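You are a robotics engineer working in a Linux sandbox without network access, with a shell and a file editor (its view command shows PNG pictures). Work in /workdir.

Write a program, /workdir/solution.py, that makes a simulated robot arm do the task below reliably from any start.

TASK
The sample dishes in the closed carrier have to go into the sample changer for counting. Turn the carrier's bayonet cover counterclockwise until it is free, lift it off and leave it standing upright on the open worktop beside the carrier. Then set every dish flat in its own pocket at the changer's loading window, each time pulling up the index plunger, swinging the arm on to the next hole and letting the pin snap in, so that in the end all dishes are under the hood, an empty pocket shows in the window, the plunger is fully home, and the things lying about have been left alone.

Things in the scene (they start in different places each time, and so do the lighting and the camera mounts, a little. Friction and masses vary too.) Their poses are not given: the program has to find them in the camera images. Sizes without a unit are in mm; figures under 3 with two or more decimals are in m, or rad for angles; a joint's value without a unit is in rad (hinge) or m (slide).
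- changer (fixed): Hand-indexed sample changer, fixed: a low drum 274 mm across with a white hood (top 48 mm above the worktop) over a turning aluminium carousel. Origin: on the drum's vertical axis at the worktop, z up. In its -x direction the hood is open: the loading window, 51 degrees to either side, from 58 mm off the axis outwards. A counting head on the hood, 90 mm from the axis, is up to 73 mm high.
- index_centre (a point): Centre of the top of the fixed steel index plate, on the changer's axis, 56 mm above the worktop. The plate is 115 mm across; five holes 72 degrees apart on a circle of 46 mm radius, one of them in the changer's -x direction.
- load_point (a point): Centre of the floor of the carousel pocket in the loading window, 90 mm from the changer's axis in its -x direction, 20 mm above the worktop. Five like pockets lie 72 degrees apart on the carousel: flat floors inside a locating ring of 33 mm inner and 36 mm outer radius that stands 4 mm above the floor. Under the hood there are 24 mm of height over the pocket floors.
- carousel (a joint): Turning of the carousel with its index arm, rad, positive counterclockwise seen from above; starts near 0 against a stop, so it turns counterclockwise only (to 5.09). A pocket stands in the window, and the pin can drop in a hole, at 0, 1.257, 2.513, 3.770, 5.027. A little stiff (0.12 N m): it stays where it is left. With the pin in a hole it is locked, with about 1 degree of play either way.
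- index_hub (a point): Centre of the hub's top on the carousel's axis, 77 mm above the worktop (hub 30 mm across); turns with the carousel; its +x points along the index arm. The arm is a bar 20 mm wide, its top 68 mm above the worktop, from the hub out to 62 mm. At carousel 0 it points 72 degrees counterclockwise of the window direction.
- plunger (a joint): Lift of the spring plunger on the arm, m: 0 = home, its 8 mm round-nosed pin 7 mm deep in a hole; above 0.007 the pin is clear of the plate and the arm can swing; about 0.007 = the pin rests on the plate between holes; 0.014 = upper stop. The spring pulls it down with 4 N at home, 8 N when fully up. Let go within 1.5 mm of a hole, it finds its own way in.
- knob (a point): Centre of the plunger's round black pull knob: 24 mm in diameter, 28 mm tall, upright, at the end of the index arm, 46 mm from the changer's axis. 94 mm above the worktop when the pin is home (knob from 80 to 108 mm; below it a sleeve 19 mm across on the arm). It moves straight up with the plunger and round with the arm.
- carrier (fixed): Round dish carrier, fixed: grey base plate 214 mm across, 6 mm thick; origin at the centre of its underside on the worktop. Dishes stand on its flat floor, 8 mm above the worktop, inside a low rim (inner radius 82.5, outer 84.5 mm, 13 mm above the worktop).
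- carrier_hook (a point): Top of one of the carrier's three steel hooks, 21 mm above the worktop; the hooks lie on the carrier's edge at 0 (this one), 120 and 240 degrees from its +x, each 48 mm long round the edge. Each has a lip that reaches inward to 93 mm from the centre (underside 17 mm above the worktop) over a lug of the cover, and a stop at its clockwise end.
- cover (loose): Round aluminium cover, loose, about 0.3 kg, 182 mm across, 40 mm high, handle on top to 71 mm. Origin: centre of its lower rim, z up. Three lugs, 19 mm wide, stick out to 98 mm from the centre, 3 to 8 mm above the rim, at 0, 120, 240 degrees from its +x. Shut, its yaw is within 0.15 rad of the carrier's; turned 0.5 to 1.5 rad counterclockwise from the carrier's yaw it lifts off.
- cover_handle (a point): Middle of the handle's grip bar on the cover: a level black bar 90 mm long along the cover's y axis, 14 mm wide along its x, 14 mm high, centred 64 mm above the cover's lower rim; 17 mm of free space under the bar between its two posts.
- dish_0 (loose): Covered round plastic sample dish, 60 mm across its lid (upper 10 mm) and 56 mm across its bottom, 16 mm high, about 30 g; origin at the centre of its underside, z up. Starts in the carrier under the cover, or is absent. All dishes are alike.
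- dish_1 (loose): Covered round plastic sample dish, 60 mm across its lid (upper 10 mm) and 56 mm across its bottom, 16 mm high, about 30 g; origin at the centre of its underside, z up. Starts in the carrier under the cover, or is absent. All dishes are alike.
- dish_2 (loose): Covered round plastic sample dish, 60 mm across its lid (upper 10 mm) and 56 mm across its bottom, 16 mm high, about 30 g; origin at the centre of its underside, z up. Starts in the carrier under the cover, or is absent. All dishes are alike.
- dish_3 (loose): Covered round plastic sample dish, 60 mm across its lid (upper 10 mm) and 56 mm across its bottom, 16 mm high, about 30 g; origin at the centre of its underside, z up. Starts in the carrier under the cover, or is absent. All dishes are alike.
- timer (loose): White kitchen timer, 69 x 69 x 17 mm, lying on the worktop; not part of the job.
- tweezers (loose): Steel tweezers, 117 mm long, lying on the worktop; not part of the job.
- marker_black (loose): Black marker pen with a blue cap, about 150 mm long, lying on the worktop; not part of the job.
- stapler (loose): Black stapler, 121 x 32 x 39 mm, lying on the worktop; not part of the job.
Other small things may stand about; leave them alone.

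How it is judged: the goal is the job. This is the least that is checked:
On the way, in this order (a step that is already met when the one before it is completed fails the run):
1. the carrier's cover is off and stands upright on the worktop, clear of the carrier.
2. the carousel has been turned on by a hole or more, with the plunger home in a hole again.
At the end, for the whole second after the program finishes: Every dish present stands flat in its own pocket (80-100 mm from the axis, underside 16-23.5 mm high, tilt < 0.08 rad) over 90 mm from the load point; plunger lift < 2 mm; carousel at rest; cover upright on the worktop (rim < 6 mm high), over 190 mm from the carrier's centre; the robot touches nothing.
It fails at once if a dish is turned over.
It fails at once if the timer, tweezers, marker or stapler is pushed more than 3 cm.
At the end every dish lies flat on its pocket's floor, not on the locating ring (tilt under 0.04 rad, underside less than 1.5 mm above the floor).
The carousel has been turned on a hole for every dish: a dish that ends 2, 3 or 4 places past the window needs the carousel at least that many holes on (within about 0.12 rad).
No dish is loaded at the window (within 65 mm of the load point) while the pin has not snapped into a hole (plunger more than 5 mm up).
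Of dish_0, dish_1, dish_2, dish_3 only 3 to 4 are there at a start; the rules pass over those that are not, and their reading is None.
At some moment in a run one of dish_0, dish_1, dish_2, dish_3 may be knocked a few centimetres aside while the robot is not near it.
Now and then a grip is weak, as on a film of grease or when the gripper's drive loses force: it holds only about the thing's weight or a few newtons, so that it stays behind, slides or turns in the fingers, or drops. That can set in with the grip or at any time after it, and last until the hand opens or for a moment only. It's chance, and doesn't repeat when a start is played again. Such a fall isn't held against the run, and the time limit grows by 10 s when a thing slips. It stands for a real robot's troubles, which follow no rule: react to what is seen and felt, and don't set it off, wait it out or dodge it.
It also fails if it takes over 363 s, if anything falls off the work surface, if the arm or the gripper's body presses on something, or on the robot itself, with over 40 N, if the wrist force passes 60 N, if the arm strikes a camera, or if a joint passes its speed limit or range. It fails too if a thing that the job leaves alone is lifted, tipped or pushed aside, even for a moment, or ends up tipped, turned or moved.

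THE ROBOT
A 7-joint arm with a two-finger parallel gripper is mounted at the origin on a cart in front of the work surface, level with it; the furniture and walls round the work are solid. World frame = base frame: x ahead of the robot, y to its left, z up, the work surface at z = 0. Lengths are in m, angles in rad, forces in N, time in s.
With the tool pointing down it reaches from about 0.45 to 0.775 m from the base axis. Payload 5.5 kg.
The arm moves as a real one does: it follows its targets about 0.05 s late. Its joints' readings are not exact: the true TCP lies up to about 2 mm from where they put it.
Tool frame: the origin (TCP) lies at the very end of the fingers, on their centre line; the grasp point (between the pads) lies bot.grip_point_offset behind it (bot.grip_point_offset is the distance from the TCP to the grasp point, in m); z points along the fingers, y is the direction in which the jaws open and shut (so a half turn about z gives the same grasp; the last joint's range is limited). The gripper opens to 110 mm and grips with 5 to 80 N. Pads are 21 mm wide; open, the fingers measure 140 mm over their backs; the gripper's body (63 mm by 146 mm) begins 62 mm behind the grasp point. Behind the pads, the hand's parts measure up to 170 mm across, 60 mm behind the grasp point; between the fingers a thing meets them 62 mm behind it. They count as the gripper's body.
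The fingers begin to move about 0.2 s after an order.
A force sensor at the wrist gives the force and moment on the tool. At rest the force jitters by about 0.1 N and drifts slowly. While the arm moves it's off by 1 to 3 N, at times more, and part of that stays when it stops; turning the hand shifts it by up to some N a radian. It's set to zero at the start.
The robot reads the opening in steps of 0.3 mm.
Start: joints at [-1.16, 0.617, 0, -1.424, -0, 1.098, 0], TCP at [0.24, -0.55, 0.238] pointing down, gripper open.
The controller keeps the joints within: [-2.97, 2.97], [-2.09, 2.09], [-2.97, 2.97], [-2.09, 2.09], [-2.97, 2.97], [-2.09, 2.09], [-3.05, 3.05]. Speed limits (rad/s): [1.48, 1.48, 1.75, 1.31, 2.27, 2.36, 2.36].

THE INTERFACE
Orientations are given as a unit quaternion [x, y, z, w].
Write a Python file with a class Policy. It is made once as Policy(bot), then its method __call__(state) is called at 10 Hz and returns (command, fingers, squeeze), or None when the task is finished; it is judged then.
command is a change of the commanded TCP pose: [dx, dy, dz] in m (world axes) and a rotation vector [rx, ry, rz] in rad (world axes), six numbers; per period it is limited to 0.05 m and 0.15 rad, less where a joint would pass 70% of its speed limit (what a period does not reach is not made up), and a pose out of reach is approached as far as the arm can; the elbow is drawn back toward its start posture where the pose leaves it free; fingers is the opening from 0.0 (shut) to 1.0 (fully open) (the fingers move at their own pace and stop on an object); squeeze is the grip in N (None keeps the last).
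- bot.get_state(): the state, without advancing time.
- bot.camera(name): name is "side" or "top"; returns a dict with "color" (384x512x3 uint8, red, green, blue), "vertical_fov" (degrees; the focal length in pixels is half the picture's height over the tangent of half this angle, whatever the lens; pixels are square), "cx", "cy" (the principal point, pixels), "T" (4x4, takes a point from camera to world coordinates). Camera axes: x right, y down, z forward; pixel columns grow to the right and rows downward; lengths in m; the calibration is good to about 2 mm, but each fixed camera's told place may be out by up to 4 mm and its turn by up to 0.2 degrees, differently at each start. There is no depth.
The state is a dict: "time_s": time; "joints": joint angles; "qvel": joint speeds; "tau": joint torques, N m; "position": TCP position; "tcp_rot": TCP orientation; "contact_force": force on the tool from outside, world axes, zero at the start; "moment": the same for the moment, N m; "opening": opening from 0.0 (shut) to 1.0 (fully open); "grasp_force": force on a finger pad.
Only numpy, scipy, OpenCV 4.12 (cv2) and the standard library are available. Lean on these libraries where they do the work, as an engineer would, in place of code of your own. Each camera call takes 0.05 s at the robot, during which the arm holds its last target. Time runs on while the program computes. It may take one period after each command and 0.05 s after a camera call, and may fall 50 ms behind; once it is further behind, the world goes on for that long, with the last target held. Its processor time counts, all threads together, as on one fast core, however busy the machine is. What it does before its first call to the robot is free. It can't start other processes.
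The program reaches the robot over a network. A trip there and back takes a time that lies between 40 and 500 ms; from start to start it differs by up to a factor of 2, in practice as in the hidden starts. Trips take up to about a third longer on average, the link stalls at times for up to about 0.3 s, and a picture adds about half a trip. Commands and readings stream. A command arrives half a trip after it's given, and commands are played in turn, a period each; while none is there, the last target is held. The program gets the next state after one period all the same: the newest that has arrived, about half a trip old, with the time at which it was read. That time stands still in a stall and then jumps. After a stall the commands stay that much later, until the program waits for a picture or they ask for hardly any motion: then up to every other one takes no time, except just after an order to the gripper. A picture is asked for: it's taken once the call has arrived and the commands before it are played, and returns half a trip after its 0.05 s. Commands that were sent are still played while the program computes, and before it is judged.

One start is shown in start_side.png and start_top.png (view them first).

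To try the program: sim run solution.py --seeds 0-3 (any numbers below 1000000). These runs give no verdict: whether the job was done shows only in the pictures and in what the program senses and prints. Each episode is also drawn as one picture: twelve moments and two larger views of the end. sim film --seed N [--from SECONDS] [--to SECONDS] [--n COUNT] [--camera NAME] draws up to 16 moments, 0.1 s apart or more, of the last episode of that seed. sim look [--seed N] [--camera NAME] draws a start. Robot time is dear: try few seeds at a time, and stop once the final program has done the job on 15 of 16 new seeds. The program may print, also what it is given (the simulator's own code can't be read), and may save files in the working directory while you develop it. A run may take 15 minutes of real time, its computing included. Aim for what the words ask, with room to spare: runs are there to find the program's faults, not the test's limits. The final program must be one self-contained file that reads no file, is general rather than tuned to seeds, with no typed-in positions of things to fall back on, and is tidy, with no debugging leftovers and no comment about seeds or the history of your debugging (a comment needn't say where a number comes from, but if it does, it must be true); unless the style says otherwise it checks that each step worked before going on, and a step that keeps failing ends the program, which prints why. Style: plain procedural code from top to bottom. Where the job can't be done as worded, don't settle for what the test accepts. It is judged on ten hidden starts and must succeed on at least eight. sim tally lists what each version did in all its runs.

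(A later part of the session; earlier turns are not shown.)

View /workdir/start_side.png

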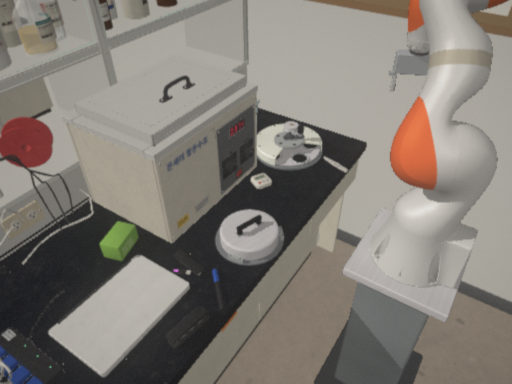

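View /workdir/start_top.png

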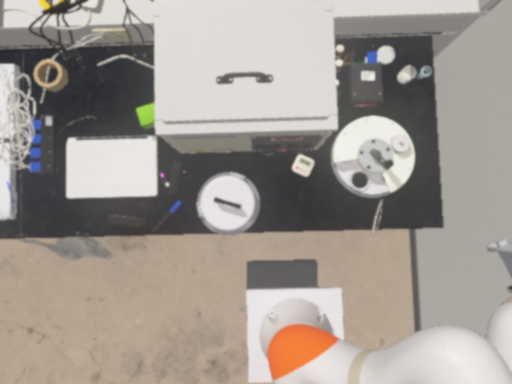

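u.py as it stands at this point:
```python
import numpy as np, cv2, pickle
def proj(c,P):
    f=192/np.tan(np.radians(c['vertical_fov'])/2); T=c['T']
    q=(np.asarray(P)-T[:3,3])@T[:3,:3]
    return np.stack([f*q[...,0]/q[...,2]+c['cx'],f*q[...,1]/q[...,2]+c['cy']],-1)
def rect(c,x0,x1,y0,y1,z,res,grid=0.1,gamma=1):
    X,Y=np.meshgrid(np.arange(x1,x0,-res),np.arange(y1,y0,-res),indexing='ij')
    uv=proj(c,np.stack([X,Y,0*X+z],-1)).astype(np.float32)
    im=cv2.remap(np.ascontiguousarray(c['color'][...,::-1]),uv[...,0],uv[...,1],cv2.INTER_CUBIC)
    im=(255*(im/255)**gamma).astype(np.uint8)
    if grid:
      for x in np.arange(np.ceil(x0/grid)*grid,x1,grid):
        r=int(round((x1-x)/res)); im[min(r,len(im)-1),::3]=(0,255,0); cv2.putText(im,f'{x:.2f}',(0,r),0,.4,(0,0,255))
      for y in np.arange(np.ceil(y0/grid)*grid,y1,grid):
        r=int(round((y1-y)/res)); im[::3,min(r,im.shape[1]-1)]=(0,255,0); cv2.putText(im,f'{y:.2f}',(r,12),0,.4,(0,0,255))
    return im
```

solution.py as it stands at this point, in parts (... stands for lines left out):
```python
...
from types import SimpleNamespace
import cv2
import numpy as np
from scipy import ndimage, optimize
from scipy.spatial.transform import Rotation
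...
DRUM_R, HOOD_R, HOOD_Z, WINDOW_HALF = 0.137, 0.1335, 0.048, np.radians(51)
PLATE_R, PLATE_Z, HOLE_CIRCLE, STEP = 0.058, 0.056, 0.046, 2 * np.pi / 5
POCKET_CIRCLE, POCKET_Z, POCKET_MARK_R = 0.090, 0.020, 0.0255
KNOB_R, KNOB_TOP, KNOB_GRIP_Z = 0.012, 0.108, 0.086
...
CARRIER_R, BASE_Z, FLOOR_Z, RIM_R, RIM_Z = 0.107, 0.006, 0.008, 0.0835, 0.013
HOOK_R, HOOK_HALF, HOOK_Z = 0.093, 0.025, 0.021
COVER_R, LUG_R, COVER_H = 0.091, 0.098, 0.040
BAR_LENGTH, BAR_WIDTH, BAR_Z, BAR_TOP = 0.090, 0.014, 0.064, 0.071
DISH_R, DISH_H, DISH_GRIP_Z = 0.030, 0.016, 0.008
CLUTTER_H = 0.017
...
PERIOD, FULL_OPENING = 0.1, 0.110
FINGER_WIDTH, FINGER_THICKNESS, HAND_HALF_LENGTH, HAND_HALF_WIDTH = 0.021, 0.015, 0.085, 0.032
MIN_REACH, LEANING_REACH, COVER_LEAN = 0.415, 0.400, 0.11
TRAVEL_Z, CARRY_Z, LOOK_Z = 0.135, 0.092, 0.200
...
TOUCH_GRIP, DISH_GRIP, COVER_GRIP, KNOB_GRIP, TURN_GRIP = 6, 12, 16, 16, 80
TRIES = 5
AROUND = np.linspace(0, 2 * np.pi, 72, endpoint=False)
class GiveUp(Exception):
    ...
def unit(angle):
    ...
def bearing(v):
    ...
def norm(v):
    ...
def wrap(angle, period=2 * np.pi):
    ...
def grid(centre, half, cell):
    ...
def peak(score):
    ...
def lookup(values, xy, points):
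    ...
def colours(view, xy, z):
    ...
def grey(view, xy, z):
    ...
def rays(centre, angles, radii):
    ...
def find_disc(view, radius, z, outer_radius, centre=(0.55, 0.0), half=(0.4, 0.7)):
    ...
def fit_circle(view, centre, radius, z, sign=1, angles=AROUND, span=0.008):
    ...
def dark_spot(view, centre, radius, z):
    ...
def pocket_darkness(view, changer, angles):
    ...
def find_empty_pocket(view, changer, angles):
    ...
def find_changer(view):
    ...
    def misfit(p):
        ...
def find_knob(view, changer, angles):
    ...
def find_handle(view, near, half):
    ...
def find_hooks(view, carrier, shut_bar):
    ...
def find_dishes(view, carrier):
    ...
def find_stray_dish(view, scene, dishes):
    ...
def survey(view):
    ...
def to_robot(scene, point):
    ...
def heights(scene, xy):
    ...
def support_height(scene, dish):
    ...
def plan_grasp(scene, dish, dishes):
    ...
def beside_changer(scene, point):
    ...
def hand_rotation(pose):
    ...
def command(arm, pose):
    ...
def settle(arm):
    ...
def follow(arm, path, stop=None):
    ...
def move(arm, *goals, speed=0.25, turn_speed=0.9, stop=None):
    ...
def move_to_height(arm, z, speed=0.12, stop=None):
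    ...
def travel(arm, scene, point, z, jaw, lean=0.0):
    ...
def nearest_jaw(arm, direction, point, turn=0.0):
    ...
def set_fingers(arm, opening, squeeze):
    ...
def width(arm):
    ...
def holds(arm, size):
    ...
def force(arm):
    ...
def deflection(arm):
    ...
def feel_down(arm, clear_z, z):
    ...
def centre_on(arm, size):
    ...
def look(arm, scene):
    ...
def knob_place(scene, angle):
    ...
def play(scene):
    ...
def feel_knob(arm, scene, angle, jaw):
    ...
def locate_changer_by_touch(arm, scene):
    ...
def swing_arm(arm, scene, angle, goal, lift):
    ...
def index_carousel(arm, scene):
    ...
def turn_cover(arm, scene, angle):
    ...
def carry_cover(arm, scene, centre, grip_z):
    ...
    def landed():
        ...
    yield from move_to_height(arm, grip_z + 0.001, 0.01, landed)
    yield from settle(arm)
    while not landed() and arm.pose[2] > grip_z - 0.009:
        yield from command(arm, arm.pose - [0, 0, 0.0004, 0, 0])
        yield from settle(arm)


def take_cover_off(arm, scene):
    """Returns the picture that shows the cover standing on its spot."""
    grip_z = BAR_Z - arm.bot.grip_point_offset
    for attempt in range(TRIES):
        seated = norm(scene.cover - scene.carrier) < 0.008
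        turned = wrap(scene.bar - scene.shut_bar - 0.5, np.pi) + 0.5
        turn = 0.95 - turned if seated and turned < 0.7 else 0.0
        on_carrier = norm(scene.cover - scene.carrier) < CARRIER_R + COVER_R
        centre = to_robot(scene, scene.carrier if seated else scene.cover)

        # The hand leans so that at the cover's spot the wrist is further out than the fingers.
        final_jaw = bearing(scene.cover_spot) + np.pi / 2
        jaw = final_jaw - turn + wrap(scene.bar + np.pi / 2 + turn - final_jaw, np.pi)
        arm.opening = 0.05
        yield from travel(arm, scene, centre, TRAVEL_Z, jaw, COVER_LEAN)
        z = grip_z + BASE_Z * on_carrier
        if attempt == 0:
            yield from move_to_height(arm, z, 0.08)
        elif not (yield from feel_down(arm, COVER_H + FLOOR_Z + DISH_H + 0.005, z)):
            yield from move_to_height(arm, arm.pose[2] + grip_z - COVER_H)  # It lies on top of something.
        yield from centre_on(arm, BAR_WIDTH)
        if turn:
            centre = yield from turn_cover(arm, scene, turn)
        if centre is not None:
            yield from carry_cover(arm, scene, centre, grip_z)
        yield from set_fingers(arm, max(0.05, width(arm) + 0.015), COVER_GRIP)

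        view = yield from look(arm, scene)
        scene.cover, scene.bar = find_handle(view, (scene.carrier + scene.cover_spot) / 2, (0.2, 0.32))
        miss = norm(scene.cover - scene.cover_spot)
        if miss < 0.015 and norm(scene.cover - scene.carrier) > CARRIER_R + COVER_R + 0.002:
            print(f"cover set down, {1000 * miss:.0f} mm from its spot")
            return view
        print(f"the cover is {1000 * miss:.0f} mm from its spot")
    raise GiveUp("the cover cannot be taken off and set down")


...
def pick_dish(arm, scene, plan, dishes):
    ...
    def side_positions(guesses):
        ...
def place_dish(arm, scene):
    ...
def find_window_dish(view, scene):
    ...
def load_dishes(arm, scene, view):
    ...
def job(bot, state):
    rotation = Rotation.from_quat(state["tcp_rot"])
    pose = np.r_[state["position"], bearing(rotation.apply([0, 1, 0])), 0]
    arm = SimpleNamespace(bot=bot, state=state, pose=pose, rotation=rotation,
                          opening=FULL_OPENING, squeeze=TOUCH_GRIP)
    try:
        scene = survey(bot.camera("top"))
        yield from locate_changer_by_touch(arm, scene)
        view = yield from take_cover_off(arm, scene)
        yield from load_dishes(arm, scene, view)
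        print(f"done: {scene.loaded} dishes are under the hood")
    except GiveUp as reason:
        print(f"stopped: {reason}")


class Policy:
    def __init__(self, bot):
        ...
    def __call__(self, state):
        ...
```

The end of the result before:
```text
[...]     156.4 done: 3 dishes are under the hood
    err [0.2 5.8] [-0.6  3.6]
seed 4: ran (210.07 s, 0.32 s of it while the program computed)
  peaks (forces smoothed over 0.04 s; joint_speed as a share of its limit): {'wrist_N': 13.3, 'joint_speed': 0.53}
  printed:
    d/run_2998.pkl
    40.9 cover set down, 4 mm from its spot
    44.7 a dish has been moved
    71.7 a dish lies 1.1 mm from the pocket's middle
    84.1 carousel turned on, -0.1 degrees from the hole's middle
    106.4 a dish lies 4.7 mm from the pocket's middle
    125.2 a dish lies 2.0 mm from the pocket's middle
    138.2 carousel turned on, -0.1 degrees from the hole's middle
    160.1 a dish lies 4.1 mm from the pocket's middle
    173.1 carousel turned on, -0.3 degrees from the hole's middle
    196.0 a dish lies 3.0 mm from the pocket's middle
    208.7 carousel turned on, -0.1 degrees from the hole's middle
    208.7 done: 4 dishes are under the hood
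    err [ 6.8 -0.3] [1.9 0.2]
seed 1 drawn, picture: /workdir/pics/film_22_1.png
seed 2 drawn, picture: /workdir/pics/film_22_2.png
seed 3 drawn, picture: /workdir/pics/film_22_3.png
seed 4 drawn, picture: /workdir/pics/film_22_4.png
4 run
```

```bash
cd /workdir; awk 'NR%3==0 && $1>14' d/run_5199.txt | cut -c1-165 | sed 's/take_cover_off//; s/  */ /g'; python3 - <<'E'
from u import *
from solution import *
L=pickle.load(open('d/run_5199.pkl','rb')); s=L['scene']
cv2.imwrite('d/m.png',np.vstack([rect(v,.3,.62,-.2,.4,.04,.001,grid=0) for t,n,who,v in L['pics']]))
rows=[]
for r in (2701,385,5216,2998):
    L=pickle.load(open(f'd/run_{r}.pkl','rb')); s=L['scene'];T=[]
    for t,n,who,v in L['pics']:
        if n=='top' and pocket_darkness(v,s.changer,np.array([s.window]))[0]>.55:
            p=s.changer+.09*unit(s.window)
            a=colours(v,grid(p,.06,.0004),.036)[::-1,::-1,::-1]; a=np.ascontiguousarray(((a-130)*2).clip(0,255).astype(np.uint8))
            cv2.drawMarker(a,(150,150),(0,0,255),0,8)
            for q in AROUND[::4]: cv2.circle(a,tuple((150+75*unit(q)).astype(int).tolist()),1,(0,0,255))
            cv2.putText(a,'%.1f'%t,(5,20),0,.6,(0,0,255));T.append(a)
    rows.append(np.hstack((T+[0*T[0]]*5)[:5]))
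cv2.imwrite('d/m2.png',np.vstack(rows))
E
```

View /workdir/d/m.png

View /workdir/d/m2.png

```text
 14.28 p 539.05 -270.59 134.98 cmd 488.18 -199.68 135.00 j -0.30 F 0.34 -1.50 0.96 Mz 0.00 o 50.3 g 0.0 q4 -1.48 q7 1.37 /travel/move
 14.57 p 496.77 -216.54 135.04 cmd 473.94 -129.70 135.00 j -0.29 F -2.07 0.69 -0.14 Mz -0.00 o 50.0 g 0.0 q4 -1.69 q7 1.42 /travel/move
 14.88 p 475.54 -149.56 135.03 cmd 468.39 -56.04 135.00 j -0.28 F -0.88 -1.28 1.03 Mz 0.01 o 50.0 g 0.0 q4 -1.82 q7 1.51 /travel/move
 15.18 p 469.96 -75.46 135.01 cmd 462.83 17.62 135.00 j -0.26 F -0.68 -2.25 -0.88 Mz 0.00 o 50.0 g 0.0 q4 -1.90 q7 1.63 /travel/move
 15.48 p 464.44 -2.20 135.01 cmd 457.27 91.29 135.00 j -0.25 F -0.59 -0.97 0.40 Mz 0.01 o 50.0 g 0.0 q4 -1.94 q7 1.75 /travel/move
 15.78 p 458.90 71.44 135.01 cmd 451.72 164.95 135.00 j -0.23 F -0.23 -0.08 -1.08 Mz 0.01 o 50.0 g 0.0 q4 -1.95 q7 1.88 /travel/move
 16.07 p 453.48 143.06 135.01 cmd 448.38 209.15 135.00 j -0.22 F -1.55 -1.25 -1.39 Mz 0.01 o 50.0 g 0.0 q4 -1.93 q7 2.00 /travel/move
 16.38 p 448.96 201.29 135.02 cmd 448.01 214.06 130.35 j -0.22 F -0.35 1.34 0.13 Mz 0.01 o 50.0 g 0.0 q4 -1.90 q7 2.10 /move_to_height/mo
 16.68 p 448.03 214.16 133.09 cmd 448.01 214.06 111.75 j -0.22 F -0.48 -0.32 0.49 Mz 0.01 o 50.0 g 0.0 q4 -1.89 q7 2.13 /move_to_height/mo
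 16.98 p 448.07 214.08 118.03 cmd 448.01 214.06 88.50 j -0.22 F -0.70 -0.22 1.08 Mz -0.00 o 50.0 g 0.0 q4 -1.89 q7 2.12 /move_to_height/m
 17.27 p 448.02 214.06 95.41 cmd 448.01 214.06 66.80 j -0.22 F -0.56 -0.54 -0.29 Mz 0.00 o 50.0 g 0.0 q4 -1.90 q7 2.12 /move_to_height/mo
 17.57 p 448.02 214.06 72.43 cmd 448.01 214.06 57.50 j -0.22 F -0.62 -0.12 -0.70 Mz -0.00 o 50.0 g 0.0 q4 -1.90 q7 2.11 /move_to_height/m
 17.88 p 447.97 214.03 58.90 cmd 448.01 214.06 57.50 j -0.22 F -0.24 -0.27 -0.28 Mz -0.00 o 50.0 g 0.0 q4 -1.90 q7 2.11 /centre_on/set_fi
 18.57 p 448.03 214.07 57.52 cmd 448.01 214.06 57.50 j -0.22 F -0.43 -0.19 0.80 Mz -0.00 o 13.9 g 6.0 q4 -1.90 q7 2.11 /centre_on/set_fi
 18.88 p 448.04 214.05 57.52 cmd 448.01 214.06 57.50 j -0.22 F -0.48 -0.32 0.58 Mz -0.00 o 13.9 g 6.0 q4 -1.90 q7 2.11 /turn_cover/set_f
 19.58 p 448.04 214.05 57.52 cmd 448.01 214.06 57.50 j -0.22 F -0.24 -0.30 0.62 Mz 0.02 o 13.6 g 80.0 q4 -1.90 q7 2.11 /turn_cover/set_f
 19.88 p 448.04 214.06 57.52 cmd 448.01 214.06 58.22 j -0.22 F -0.20 -0.26 0.61 Mz 0.02 o 13.6 g 80.0 q4 -1.90 q7 2.11 /turn_cover/move_
 20.19 p 447.94 214.02 57.99 cmd 448.01 214.06 58.70 j -0.22 F -0.57 -0.09 -2.67 Mz 0.00 o 13.6 g 80.0 q4 -1.90 q7 2.11 /turn_cover/settl
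 20.89 p 447.93 214.02 58.64 cmd 447.98 214.04 58.70 j -0.17 F -0.49 -0.16 -2.68 Mz -0.01 o 13.6 g 80.0 q4 -1.90 q7 2.11 /turn_cover
 21.18 p 447.90 214.03 58.65 cmd 447.95 214.04 58.70 j -0.10 F -0.56 -0.18 -3.13 Mz 0.01 o 13.6 g 80.0 q4 -1.89 q7 2.09 /turn_cover
 21.49 p 447.89 213.99 58.64 cmd 447.92 214.02 58.70 j -0.02 F -0.52 -0.25 -2.88 Mz 0.01 o 13.6 g 80.0 q4 -1.89 q7 2.03 /turn_cover
 21.78 p 448.33 213.98 58.76 cmd 448.05 214.01 58.70 j 0.05 F 3.70 -0.56 -2.64 Mz -0.70 o 13.6 g 80.2 q4 -1.88 q7 1.97 /turn_cover
 22.09 p 448.31 213.93 58.73 cmd 448.18 213.98 58.70 j 0.13 F 2.05 0.62 -2.31 Mz -2.17 o 13.6 g 83.5 q4 -1.88 q7 1.91 /turn_cover
 22.38 p 448.33 213.80 58.69 cmd 448.25 213.92 58.70 j 0.20 F 0.24 -3.46 0.38 Mz -2.51 o 14.5 g 87.3 q4 -1.87 q7 1.85 /turn_cover
 22.69 p 448.32 213.54 58.64 cmd 448.29 213.79 58.70 j 0.28 F -0.50 -3.78 0.19 Mz -3.16 o 15.4 g 96.3 q4 -1.86 q7 1.78 /turn_cover
 22.98 p 448.29 213.69 58.64 cmd 448.29 213.71 58.70 j 0.35 F -1.69 0.80 -1.23 Mz -3.23 o 16.3 g 99.9 q4 -1.86 q7 1.72 /turn_cover
 23.29 p 448.27 213.66 58.66 cmd 448.30 213.69 58.70 j 0.43 F 0.12 -0.10 -2.29 Mz 0.09 o 13.6 g 79.9 q4 -1.85 q7 1.65 /turn_cover
 23.58 p 448.24 213.65 58.65 cmd 448.27 213.67 58.70 j 0.50 F -0.46 0.10 -2.52 Mz -0.01 o 13.6 g 79.8 q4 -1.84 q7 1.58 /turn_cover
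 23.88 p 447.87 213.50 58.57 cmd 448.12 213.61 58.70 j 0.58 F -4.01 -0.51 -1.52 Mz -0.76 o 13.6 g 80.2 q4 -1.83 q7 1.52 /turn_cover
 24.18 p 447.74 213.45 58.57 cmd 447.95 213.54 58.70 j 0.65 F -5.59 0.07 0.22 Mz -2.31 o 13.6 g 84.1 q4 -1.83 q7 1.45 /turn_cover
 24.49 p 447.55 213.52 58.62 cmd 447.77 213.53 58.70 j 0.73 F -6.34 2.70 1.26 Mz -2.95 o 14.5 g 91.2 q4 -1.82 q7 1.38 /turn_cover
 25.19 p 447.18 213.80 58.67 cmd 447.70 213.56 58.70 j 0.71 F -9.46 6.44 4.06 Mz -3.23 o 15.7 g 98.5 q4 -1.81 q7 1.30 /turn_cover/move
 25.49 p 447.20 213.80 58.66 cmd 447.28 213.75 58.70 j 0.61 F -8.75 6.49 2.79 Mz -3.15 o 15.7 g 97.4 q4 -1.81 q7 1.29 /turn_cover/move
 25.79 p 447.22 213.87 58.66 cmd 447.06 213.85 58.70 j 0.57 F -2.07 3.78 -2.85 Mz -1.33 o 14.5 g 79.5 q4 -1.82 q7 1.34 /turn_cover/settl
 26.51 p 447.15 214.03 58.65 cmd 447.10 213.97 58.70 j 0.57 F 2.50 3.61 -6.76 Mz 0.17 o 13.6 g 77.8 q4 -1.83 q7 1.38 /turn_cover/move
 26.80 p 447.13 214.04 58.64 cmd 447.15 214.14 58.70 j 0.57 F 1.99 2.03 -5.82 Mz 0.09 o 13.6 g 77.8 q4 -1.83 q7 1.38 /turn_cover/move
 27.51 p 447.11 214.12 58.63 cmd 447.15 214.14 58.70 j 0.57 F 1.02 0.39 -4.04 Mz -0.16 o 13.6 g 77.9 q4 -1.83 q7 1.36 /carry_cover/set_
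 27.81 p 447.24 214.41 58.80 cmd 447.15 214.14 58.70 j 0.57 F -0.88 4.96 4.41 Mz -0.29 o 14.2 g 16.0 q4 -1.83 q7 1.36 /carry_cover/set_
 28.50 p 447.16 214.52 58.85 cmd 447.15 214.14 59.28 j 0.57 F -1.10 5.66 4.72 Mz -0.30 o 14.2 g 16.0 q4 -1.83 q7 1.35 /carry_cover/move
 28.81 p 447.20 214.46 58.93 cmd 447.15 214.14 64.46 j 0.57 F 1.07 5.81 -4.28 Mz -0.34 o 14.2 g 16.0 q4 -1.83 q7 1.35 /carry_cover/move
 29.52 p 447.21 214.25 59.35 cmd 447.21 214.31 59.32 j 0.57 F -0.38 -0.71 1.78 Mz -0.35 o 14.5 g 16.3 q4 -1.83 q7 1.34 /carry_cover/sett
 29.81 p 447.21 214.18 59.34 cmd 447.21 214.31 59.32 j 0.57 F -0.48 -1.58 1.87 Mz -0.35 o 14.5 g 16.3 q4 -1.83 q7 1.34 /set_fingers
 30.51 p 447.20 214.31 59.33 cmd 447.21 214.31 59.32 j 0.57 F 0.24 -0.01 -0.02 Mz -0.00 o 50.0 g 0.0 q4 -1.83 q7 1.34 /set_fingers/settl
 30.81 p 447.21 214.29 59.33 cmd 447.21 214.31 72.30 j 0.57 F 0.10 0.07 0.16 Mz -0.01 o 50.0 g 0.0 q4 -1.83 q7 1.34 /look/move_to_heig
 31.10 p 447.14 214.29 66.55 cmd 447.21 214.31 102.57 j 0.57 F 0.64 0.10 -1.26 Mz 0.00 o 50.0 g 0.0 q4 -1.83 q7 1.33 /look/move_to_heigh
 31.42 p 447.23 214.32 93.98 cmd 447.21 214.31 128.51 j 0.57 F 0.04 -0.26 -0.04 Mz 0.00 o 50.0 g 0.0 q4 -1.83 q7 1.34 /look/move_to_heigh
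 31.71 p 447.27 214.33 122.71 cmd 447.59 209.40 135.76 j 0.57 F -0.34 0.03 0.52 Mz -0.01 o 50.0 g 0.0 q4 -1.82 q7 1.34 /look/travel/move
 32.01 p 447.32 213.63 135.10 cmd 451.01 165.17 142.65 j 0.57 F -0.35 1.64 0.28 Mz -0.02 o 50.0 g 0.0 q4 -1.82 q7 1.34 /look/travel/move
 32.32 p 449.81 181.11 140.19 cmd 456.71 91.46 154.12 j 0.57 F -0.36 1.48 -0.83 Mz -0.01 o 50.0 g 0.0 q4 -1.85 q7 1.28 /look/travel/move
 32.61 p 455.12 113.36 150.72 cmd 462.40 17.76 165.59 j 0.57 F 0.32 -0.33 -0.54 Mz 0.00 o 50.0 g 0.0 q4 -1.88 q7 1.16 /look/travel/move
 32.92 p 460.99 37.61 162.51 cmd 468.10 -55.95 177.06 j 0.57 F 0.49 0.32 1.47 Mz -0.01 o 50.0 g 0.0 q4 -1.89 q7 1.01 /look/travel/move
 33.21 p 466.52 -34.05 173.66 cmd 473.80 -129.66 188.53 j 0.57 F -0.11 -0.59 0.02 Mz 0.00 o 50.0 g 0.0 q4 -1.88 q7 0.88 /look/travel/move
 33.52 p 472.40 -109.79 185.45 cmd 477.92 -202.68 197.71 j 0.57 F -0.86 -0.13 0.08 Mz -0.01 o 50.0 g 0.0 q4 -1.82 q7 0.74 /look/travel/move
 33.81 p 477.29 -181.17 195.68 cmd 477.30 -273.67 200.00 j 0.57 F 0.38 0.74 -0.23 Mz -0.00 o 50.0 g 0.0 q4 -1.75 q7 0.61 /look/travel/move
 34.12 p 478.01 -254.72 200.03 cmd 475.24 -339.28 200.00 j 0.57 F -0.56 0.19 -0.30 Mz -0.01 o 50.0 g 0.0 q4 -1.65 q7 0.48 /look/travel/move
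 34.42 p 475.75 -324.17 200.02 cmd 474.36 -367.40 200.00 j 0.57 F -0.23 -1.38 -1.34 Mz -0.00 o 50.0 g 0.0 q4 -1.54 q7 0.37 /look/travel/move
 35.11 p 474.36 -367.40 200.00 cmd 474.50 -362.71 200.00 j 0.57 F 0.12 0.19 0.13 Mz -0.01 o 50.0 g 0.0 q4 -1.45 q7 0.31 /travel/move
 35.82 p 474.36 -366.13 199.96 cmd 475.83 -320.53 200.00 j 0.57 F 0.09 -1.17 0.03 Mz 0.00 o 50.0 g 0.0 q4 -1.46 q7 0.32 /travel/move
 36.11 p 475.34 -336.88 200.00 cmd 478.03 -250.23 200.00 j 0.57 F -0.40 -3.32 0.07 Mz -0.00 o 50.0 g 0.0 q4 -1.52 q7 0.36 /travel/move
 36.41 p 477.47 -271.11 200.02 cmd 477.11 -178.65 195.41 j 0.57 F 0.80 -1.36 0.13 Mz -0.00 o 50.0 g 0.0 q4 -1.63 q7 0.47 /travel/move
 36.72 p 477.92 -198.07 197.29 cmd 472.04 -105.37 184.70 j 0.56 F 0.87 0.03 0.11 Mz -0.00 o 50.0 g 0.0 q4 -1.73 q7 0.60 /travel/move
 37.02 p 473.68 -125.13 187.81 cmd 466.45 -31.87 173.23 j 0.55 F -0.28 -0.36 1.16 Mz -0.00 o 50.0 g 0.0 q4 -1.81 q7 0.73 /travel/move
 37.32 p 468.08 -51.64 176.32 cmd 460.85 41.63 161.76 j 0.55 F -0.01 1.01 -0.30 Mz 0.00 o 50.0 g 0.0 q4 -1.87 q7 0.88 /travel/move
 37.62 p 462.54 21.85 164.89 cmd 455.26 115.13 150.29 j 0.54 F 0.52 1.36 1.00 Mz 0.00 o 50.0 g 0.0 q4 -1.89 q7 1.02 /travel/move
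 37.92 p 456.90 95.33 153.40 cmd 450.04 183.73 139.59 j 0.53 F -0.08 -0.01 0.17 Mz 0.00 o 50.0 g 0.0 q4 -1.89 q7 1.17 /travel/move
 38.22 p 451.31 167.88 142.11 cmd 447.80 213.13 135.00 j 0.53 F 0.45 1.26 -0.94 Mz -0.01 o 50.0 g 0.0 q4 -1.86 q7 1.30 /travel/move
 38.51 p 448.08 208.73 135.70 cmd 447.80 213.13 123.69 j 0.53 F 0.34 1.58 -0.54 Mz -0.01 o 50.0 g 0.0 q4 -1.83 q7 1.37 /feel_down/move_to
 38.81 p 447.85 213.16 128.71 cmd 447.80 213.13 97.29 j 0.53 F 0.79 -0.12 1.08 Mz -0.00 o 50.0 g 0.0 q4 -1.82 q7 1.38 /feel_down/move_to
 39.12 p 447.84 213.13 104.93 cmd 447.80 213.13 74.66 j 0.53 F -0.33 0.14 -0.01 Mz -0.00 o 50.0 g 0.0 q4 -1.83 q7 1.37 /feel_down/move_to
 39.41 p 447.76 213.11 79.74 cmd 447.80 213.13 69.00 j 0.53 F -0.30 0.43 -0.81 Mz -0.00 o 50.0 g 0.0 q4 -1.83 q7 1.36 /feel_down/settle
 40.12 p 447.80 213.13 69.00 cmd 447.80 213.13 68.84 j 0.53 F -0.03 0.04 0.24 Mz 0.00 o 50.0 g 0.0 q4 -1.83 q7 1.36 /feel_down/move_to_
 40.42 p 447.82 213.11 68.96 cmd 447.80 213.13 68.18 j 0.53 F -0.03 0.09 0.13 Mz 0.01 o 50.0 g 0.0 q4 -1.83 q7 1.36 /feel_down/move_to_
 40.71 p 447.80 213.13 68.51 cmd 447.80 213.13 67.36 j 0.53 F 0.01 0.09 0.02 Mz -0.01 o 50.0 g 0.0 q4 -1.83 q7 1.36 /feel_down/move_to
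 41.01 p 447.80 213.12 67.69 cmd 447.80 213.13 66.54 j 0.53 F 0.36 0.24 0.11 Mz -0.00 o 50.0 g 0.0 q4 -1.83 q7 1.36 /feel_down/move_to
 41.32 p 447.80 213.12 66.86 cmd 447.80 213.13 65.71 j 0.53 F 0.19 0.06 0.12 Mz -0.00 o 50.0 g 0.0 q4 -1.83 q7 1.36 /feel_down/move_to
 41.61 p 447.79 213.14 66.06 cmd 447.80 213.13 64.89 j 0.53 F 0.08 0.08 0.23 Mz 0.00 o 50.0 g 0.0 q4 -1.83 q7 1.36 /feel_down/move_to_
 41.92 p 447.80 213.12 65.21 cmd 447.80 213.13 64.07 j 0.53 F -0.11 0.14 0.31 Mz -0.00 o 50.0 g 0.0 q4 -1.83 q7 1.35 /feel_down/move_to
 42.21 p 447.80 213.12 64.41 cmd 447.80 213.13 63.25 j 0.53 F 0.16 -0.00 0.26 Mz -0.00 o 50.0 g 0.0 q4 -1.83 q7 1.35 /feel_down/move_to
 42.52 p 447.80 213.12 63.57 cmd 447.80 213.13 62.43 j 0.53 F 0.27 0.01 0.12 Mz 0.00 o 50.0 g 0.0 q4 -1.83 q7 1.35 /feel_down/move_to_
 42.82 p 447.80 213.12 62.74 cmd 447.80 213.13 61.61 j 0.53 F 0.12 0.02 0.06 Mz -0.01 o 50.0 g 0.0 q4 -1.83 q7 1.35 /feel_down/move_to
 43.12 p 447.81 213.12 61.94 cmd 447.80 213.13 60.79 j 0.53 F -0.08 0.02 -0.05 Mz -0.00 o 50.0 g 0.0 q4 -1.83 q7 1.35 /feel_down/move_to
 43.41 p 447.79 213.13 61.13 cmd 447.80 213.13 59.96 j 0.53 F -0.03 0.00 0.16 Mz -0.00 o 50.0 g 0.0 q4 -1.83 q7 1.35 /feel_down/move_to
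 43.72 p 447.81 213.12 60.29 cmd 447.80 213.13 59.14 j 0.53 F 0.25 0.02 0.17 Mz -0.01 o 50.0 g 0.0 q4 -1.83 q7 1.35 /feel_down/move_to
 44.01 p 447.81 213.12 59.48 cmd 447.80 213.13 58.32 j 0.53 F 0.16 -0.13 0.21 Mz -0.00 o 50.0 g 0.0 q4 -1.83 q7 1.35 /feel_down/move_to
 44.31 p 447.79 213.12 58.66 cmd 447.80 213.13 57.66 j 0.53 F 0.17 0.09 -0.01 Mz -0.00 o 50.0 g 0.0 q4 -1.83 q7 1.35 /feel_down/move_to
 44.61 p 447.80 213.13 57.89 cmd 447.80 213.13 57.50 j 0.53 F 0.23 -0.12 -0.01 Mz -0.01 o 50.0 g 0.0 q4 -1.83 q7 1.35 /centre_on/set_fin
 44.92 p 447.80 213.12 57.51 cmd 447.80 213.13 57.50 j 0.53 F 0.12 -0.06 -0.07 Mz 0.00 o 50.0 g 0.0 q4 -1.83 q7 1.35 /centre_on/set_fing
 45.65 p 447.28 212.96 57.41 cmd 447.48 212.94 57.50 j 0.53 F -5.84 -2.29 3.21 Mz 0.01 o 13.9 g 6.0 q4 -1.83 q7 1.35 /centre_on
 46.34 p 447.19 212.82 57.47 cmd 447.15 212.75 57.50 j 0.53 F 1.06 1.67 -3.16 Mz -0.16 o 13.9 g 6.0 q4 -1.83 q7 1.35 /centre_on/settle
 46.64 p 447.15 212.83 57.47 cmd 447.15 212.75 57.50 j 0.53 F 0.73 1.61 -3.01 Mz -0.16 o 13.9 g 6.0 q4 -1.83 q7 1.35 /carry_cover/set_f
 47.34 p 447.14 212.85 57.46 cmd 447.15 212.75 57.50 j 0.53 F 0.57 2.40 -3.37 Mz -0.26 o 13.9 g 16.0 q4 -1.83 q7 1.35 /carry_cover/set_
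 47.64 p 447.16 212.86 57.47 cmd 447.15 212.75 61.10 j 0.53 F 0.49 2.42 -3.34 Mz -0.27 o 13.9 g 16.0 q4 -1.83 q7 1.35 /carry_cover/move
 47.94 p 446.94 212.65 59.25 cmd 447.15 212.75 69.50 j 0.53 F 2.91 2.02 -20.32 Mz -0.32 o 13.9 g 16.0 q4 -1.83 q7 1.35 /carry_cover/move
 48.24 p 446.98 212.62 66.23 cmd 447.15 212.75 78.50 j 0.53 F 1.91 0.97 -16.64 Mz -0.47 o 14.2 g 16.3 q4 -1.83 q7 1.35 /carry_cover/move
 48.54 p 447.09 212.71 75.52 cmd 447.15 212.75 85.70 j 0.53 F 0.15 0.00 -2.32 Mz 0.00 o 13.9 g 16.0 q4 -1.83 q7 1.35 /carry_cover/move_
 48.84 p 447.12 212.72 83.87 cmd 447.15 212.75 87.50 j 0.53 F 0.16 -0.05 -2.18 Mz -0.01 o 13.9 g 16.0 q4 -1.83 q7 1.35 /carry_cover/sett
 49.55 p 447.08 212.70 87.44 cmd 445.39 204.20 87.50 j 0.57 F 0.16 -0.03 -2.37 Mz 0.00 o 13.9 g 16.0 q4 -1.83 q7 1.35 /carry_cover/move
 49.85 p 446.26 209.20 87.42 cmd 438.36 169.99 87.50 j 0.74 F 0.41 1.15 -2.68 Mz -0.02 o 13.9 g 16.0 q4 -1.84 q7 1.33 /carry_cover/move
 50.15 p 440.91 182.65 87.45 cmd 429.57 127.24 87.50 j 0.94 F 1.19 1.34 -2.70 Mz -0.02 o 13.9 g 16.0 q4 -1.87 q7 1.19 /carry_cover/move
 50.45 p 432.16 139.88 87.45 cmd 420.78 84.49 87.50 j 1.15 F -0.15 0.32 -2.20 Mz -0.01 o 13.9 g 16.0 q4 -1.92 q7 0.95 /carry_cover/move
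 50.75 p 423.38 97.13 87.45 cmd 411.99 41.73 87.50 j 1.36 F -0.40 0.33 -3.19 Mz -0.01 o 13.9 g 16.0 q4 -1.96 q7 0.72 /carry_cover/move
 51.05 p 414.60 54.38 87.45 cmd 404.96 7.53 87.50 j 1.53 F -0.32 0.46 -2.82 Mz -0.02 o 13.9 g 16.0 q4 -1.99 q7 0.49 /carry_cover/move
 51.36 p 406.35 14.36 87.46 cmd 403.20 -1.02 87.50 j 1.57 F 1.35 -0.46 -2.23 Mz 0.00 o 13.9 g 16.0 q4 -2.02 q7 0.27 /carry_cover/settl
 52.07 p 403.17 -1.02 87.46 cmd 403.20 -1.02 85.30 j 1.57 F 0.30 0.68 -2.50 Mz -0.01 o 13.9 g 16.0 q4 -2.03 q7 0.17 /carry_cover/move
 52.35 p 403.18 -1.03 86.56 cmd 403.20 -1.02 76.50 j 1.57 F 0.59 1.08 -2.22 Mz -0.01 o 13.9 g 16.0 q4 -2.03 q7 0.16 /carry_cover/move
 52.66 p 403.18 -1.02 79.43 cmd 403.20 -1.02 67.70 j 1.57 F 0.45 0.26 -1.82 Mz -0.01 o 13.9 g 16.0 q4 -2.03 q7 0.15 /carry_cover/move
 52.97 p 403.13 -1.02 69.40 cmd 403.20 -1.02 65.31 j 1.57 F 0.59 0.90 -2.12 Mz -0.02 o 13.9 g 16.0 q4 -2.03 q7 0.15 /carry_cover/move
 53.26 p 403.14 -0.99 65.45 cmd 403.20 -1.02 63.64 j 1.57 F 0.45 0.92 -2.72 Mz -0.02 o 13.9 g 16.0 q4 -2.03 q7 0.15 /carry_cover/move
 53.57 p 403.17 -1.02 64.27 cmd 403.20 -1.02 60.86 j 1.57 F 0.55 0.92 -2.53 Mz -0.02 o 13.9 g 16.0 q4 -2.03 q7 0.14 /carry_cover/move
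 53.85 p 403.15 -1.02 61.80 cmd 403.20 -1.02 58.07 j 1.57 F 0.47 0.69 -2.68 Mz -0.01 o 13.9 g 16.0 q4 -2.03 q7 0.13 /carry_cover/move
 54.16 p 403.16 -1.03 58.95 cmd 403.20 -1.02 55.29 j 1.57 F 0.24 0.57 -2.52 Mz -0.01 o 13.9 g 16.0 q4 -2.02 q7 0.13 /carry_cover/move
 54.46 p 403.15 -1.03 56.16 cmd 403.20 -1.02 53.06 j 1.57 F 0.36 0.74 -2.49 Mz -0.01 o 13.9 g 16.0 q4 -2.02 q7 0.13 /carry_cover/move
 54.76 p 403.16 -1.03 53.58 cmd 403.20 -1.02 52.50 j 1.57 F 0.37 0.77 -2.62 Mz -0.01 o 13.9 g 16.0 q4 -2.02 q7 0.13 /carry_cover/sett
 55.49 p 403.15 -1.02 52.47 cmd 403.20 -1.02 52.10 j 1.57 F 0.26 0.90 -2.55 Mz -0.01 o 13.9 g 16.0 q4 -2.02 q7 0.12 /carry_cover/sett
 56.17 p 403.15 -1.03 52.07 cmd 403.20 -1.02 51.70 j 1.57 F 0.43 0.83 -2.61 Mz -0.01 o 13.9 g 16.0 q4 -2.02 q7 0.12 /carry_cover/sett
 56.88 p 403.17 -1.06 51.67 cmd 403.20 -1.02 51.30 j 1.57 F 0.50 0.93 -2.36 Mz -0.01 o 13.9 g 16.0 q4 -2.02 q7 0.12 /carry_cover/sett
 57.57 p 403.17 -1.02 51.27 cmd 403.20 -1.02 50.90 j 1.57 F 0.50 0.77 -2.53 Mz -0.01 o 13.9 g 16.0 q4 -2.02 q7 0.11 /carry_cover/sett
 58.26 p 403.16 -1.06 50.87 cmd 403.20 -1.02 50.50 j 1.57 F 0.25 0.99 -2.50 Mz -0.01 o 13.9 g 16.0 q4 -2.02 q7 0.11 /carry_cover/sett
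 58.97 p 403.16 -1.07 50.47 cmd 403.20 -1.02 50.10 j 1.57 F 0.45 1.07 -2.45 Mz -0.03 o 13.9 g 16.0 q4 -2.02 q7 0.10 /carry_cover/sett
 59.66 p 403.16 -1.03 50.07 cmd 403.20 -1.02 49.70 j 1.57 F 0.31 0.85 -2.58 Mz -0.01 o 13.9 g 16.0 q4 -2.02 q7 0.10 /carry_cover/sett
 60.36 p 403.17 -1.02 49.68 cmd 403.20 -1.02 49.30 j 1.57 F 0.20 0.72 -1.36 Mz -0.00 o 13.9 g 16.0 q4 -2.02 q7 0.10 /carry_cover/sett
 61.06 p 403.16 -1.04 49.45 cmd 403.20 -1.02 49.30 j 1.57 F -2.37 0.42 12.65 Mz -0.02 o 13.9 g 16.0 q4 -2.02 q7 0.10 /set_fingers
 61.36 p 403.16 -1.04 49.45 cmd 403.20 -1.02 49.30 j 1.57 F -2.38 0.43 12.56 Mz -0.02 o 13.9 g 16.0 q4 -2.02 q7 0.10 /set_fingers/sett
 62.05 p 403.20 -1.03 49.31 cmd 403.20 -1.02 55.73 j 1.57 F 0.28 0.65 0.13 Mz -0.02 o 50.0 g 0.0 q4 -2.02 q7 0.10 /look/move_to_heig
 62.37 p 403.14 -1.03 52.60 cmd 403.20 -1.02 81.44 j 1.57 F 0.66 1.02 -0.95 Mz -0.01 o 50.0 g 0.0 q4 -2.02 q7 0.10 /look/move_to_heig
 62.67 p 403.14 -1.04 72.78 cmd 403.20 -1.02 113.57 j 1.57 F 0.54 0.64 -0.39 Mz -0.01 o 50.0 g 0.0 q4 -2.03 q7 0.09 /look/move_to_heig
 62.97 p 403.22 -1.02 104.93 cmd 403.20 -1.02 132.86 j 1.57 F 0.53 0.62 0.64 Mz -0.01 o 50.0 g 0.0 q4 -2.02 q7 0.07 /look/move_to_heig
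 63.25 p 403.26 -1.04 128.59 cmd 407.78 -13.16 138.90 j 1.57 F 0.60 0.78 1.04 Mz -0.01 o 50.0 g 0.0 q4 -2.02 q7 0.06 /look/travel/move
 63.56 p 405.10 -6.00 136.65 cmd 426.09 -61.72 154.50 j 1.57 F -0.15 2.30 -0.43 Mz -0.02 o 50.0 g 0.0 q4 -2.01 q7 0.05 /look/travel/move
 63.87 p 419.40 -43.68 148.73 cmd 448.98 -122.43 174.00 j 1.57 F 0.45 2.33 -0.48 Mz -0.03 o 50.0 g 0.0 q4 -1.98 q7 -0.04 /look/travel/move
 64.17 p 442.27 -104.35 168.20 cmd 470.20 -183.77 192.20 j 1.57 F -1.70 1.32 0.09 Mz -0.02 o 50.0 g 0.0 q4 -1.90 q7 -0.18 /look/travel/move
 64.47 p 464.96 -165.15 187.54 cmd 478.03 -250.23 200.00 j 1.57 F 0.21 1.05 0.11 Mz -0.01 o 50.0 g 0.0 q4 -1.80 q7 -0.31 /look/travel/move
 64.76 p 477.12 -228.03 198.64 cmd 475.83 -320.53 200.00 j 1.57 F 0.91 0.60 0.44 Mz -0.02 o 50.0 g 0.0 q4 -1.69 q7 -0.43 /look/travel/move
 65.07 p 476.59 -299.64 200.04 cmd 474.51 -362.71 200.00 j 1.57 F -0.07 -0.48 -0.29 Mz -0.02 o 50.0 g 0.0 q4 -1.58 q7 -0.55 /look/travel/move
 65.78 p 474.36 -367.41 200.00 cmd 474.36 -367.40 200.00 j 1.57 F 0.37 0.84 0.06 Mz -0.02 o 50.0 g 0.0 q4 -1.45 q7 -0.65 /look/settle
```

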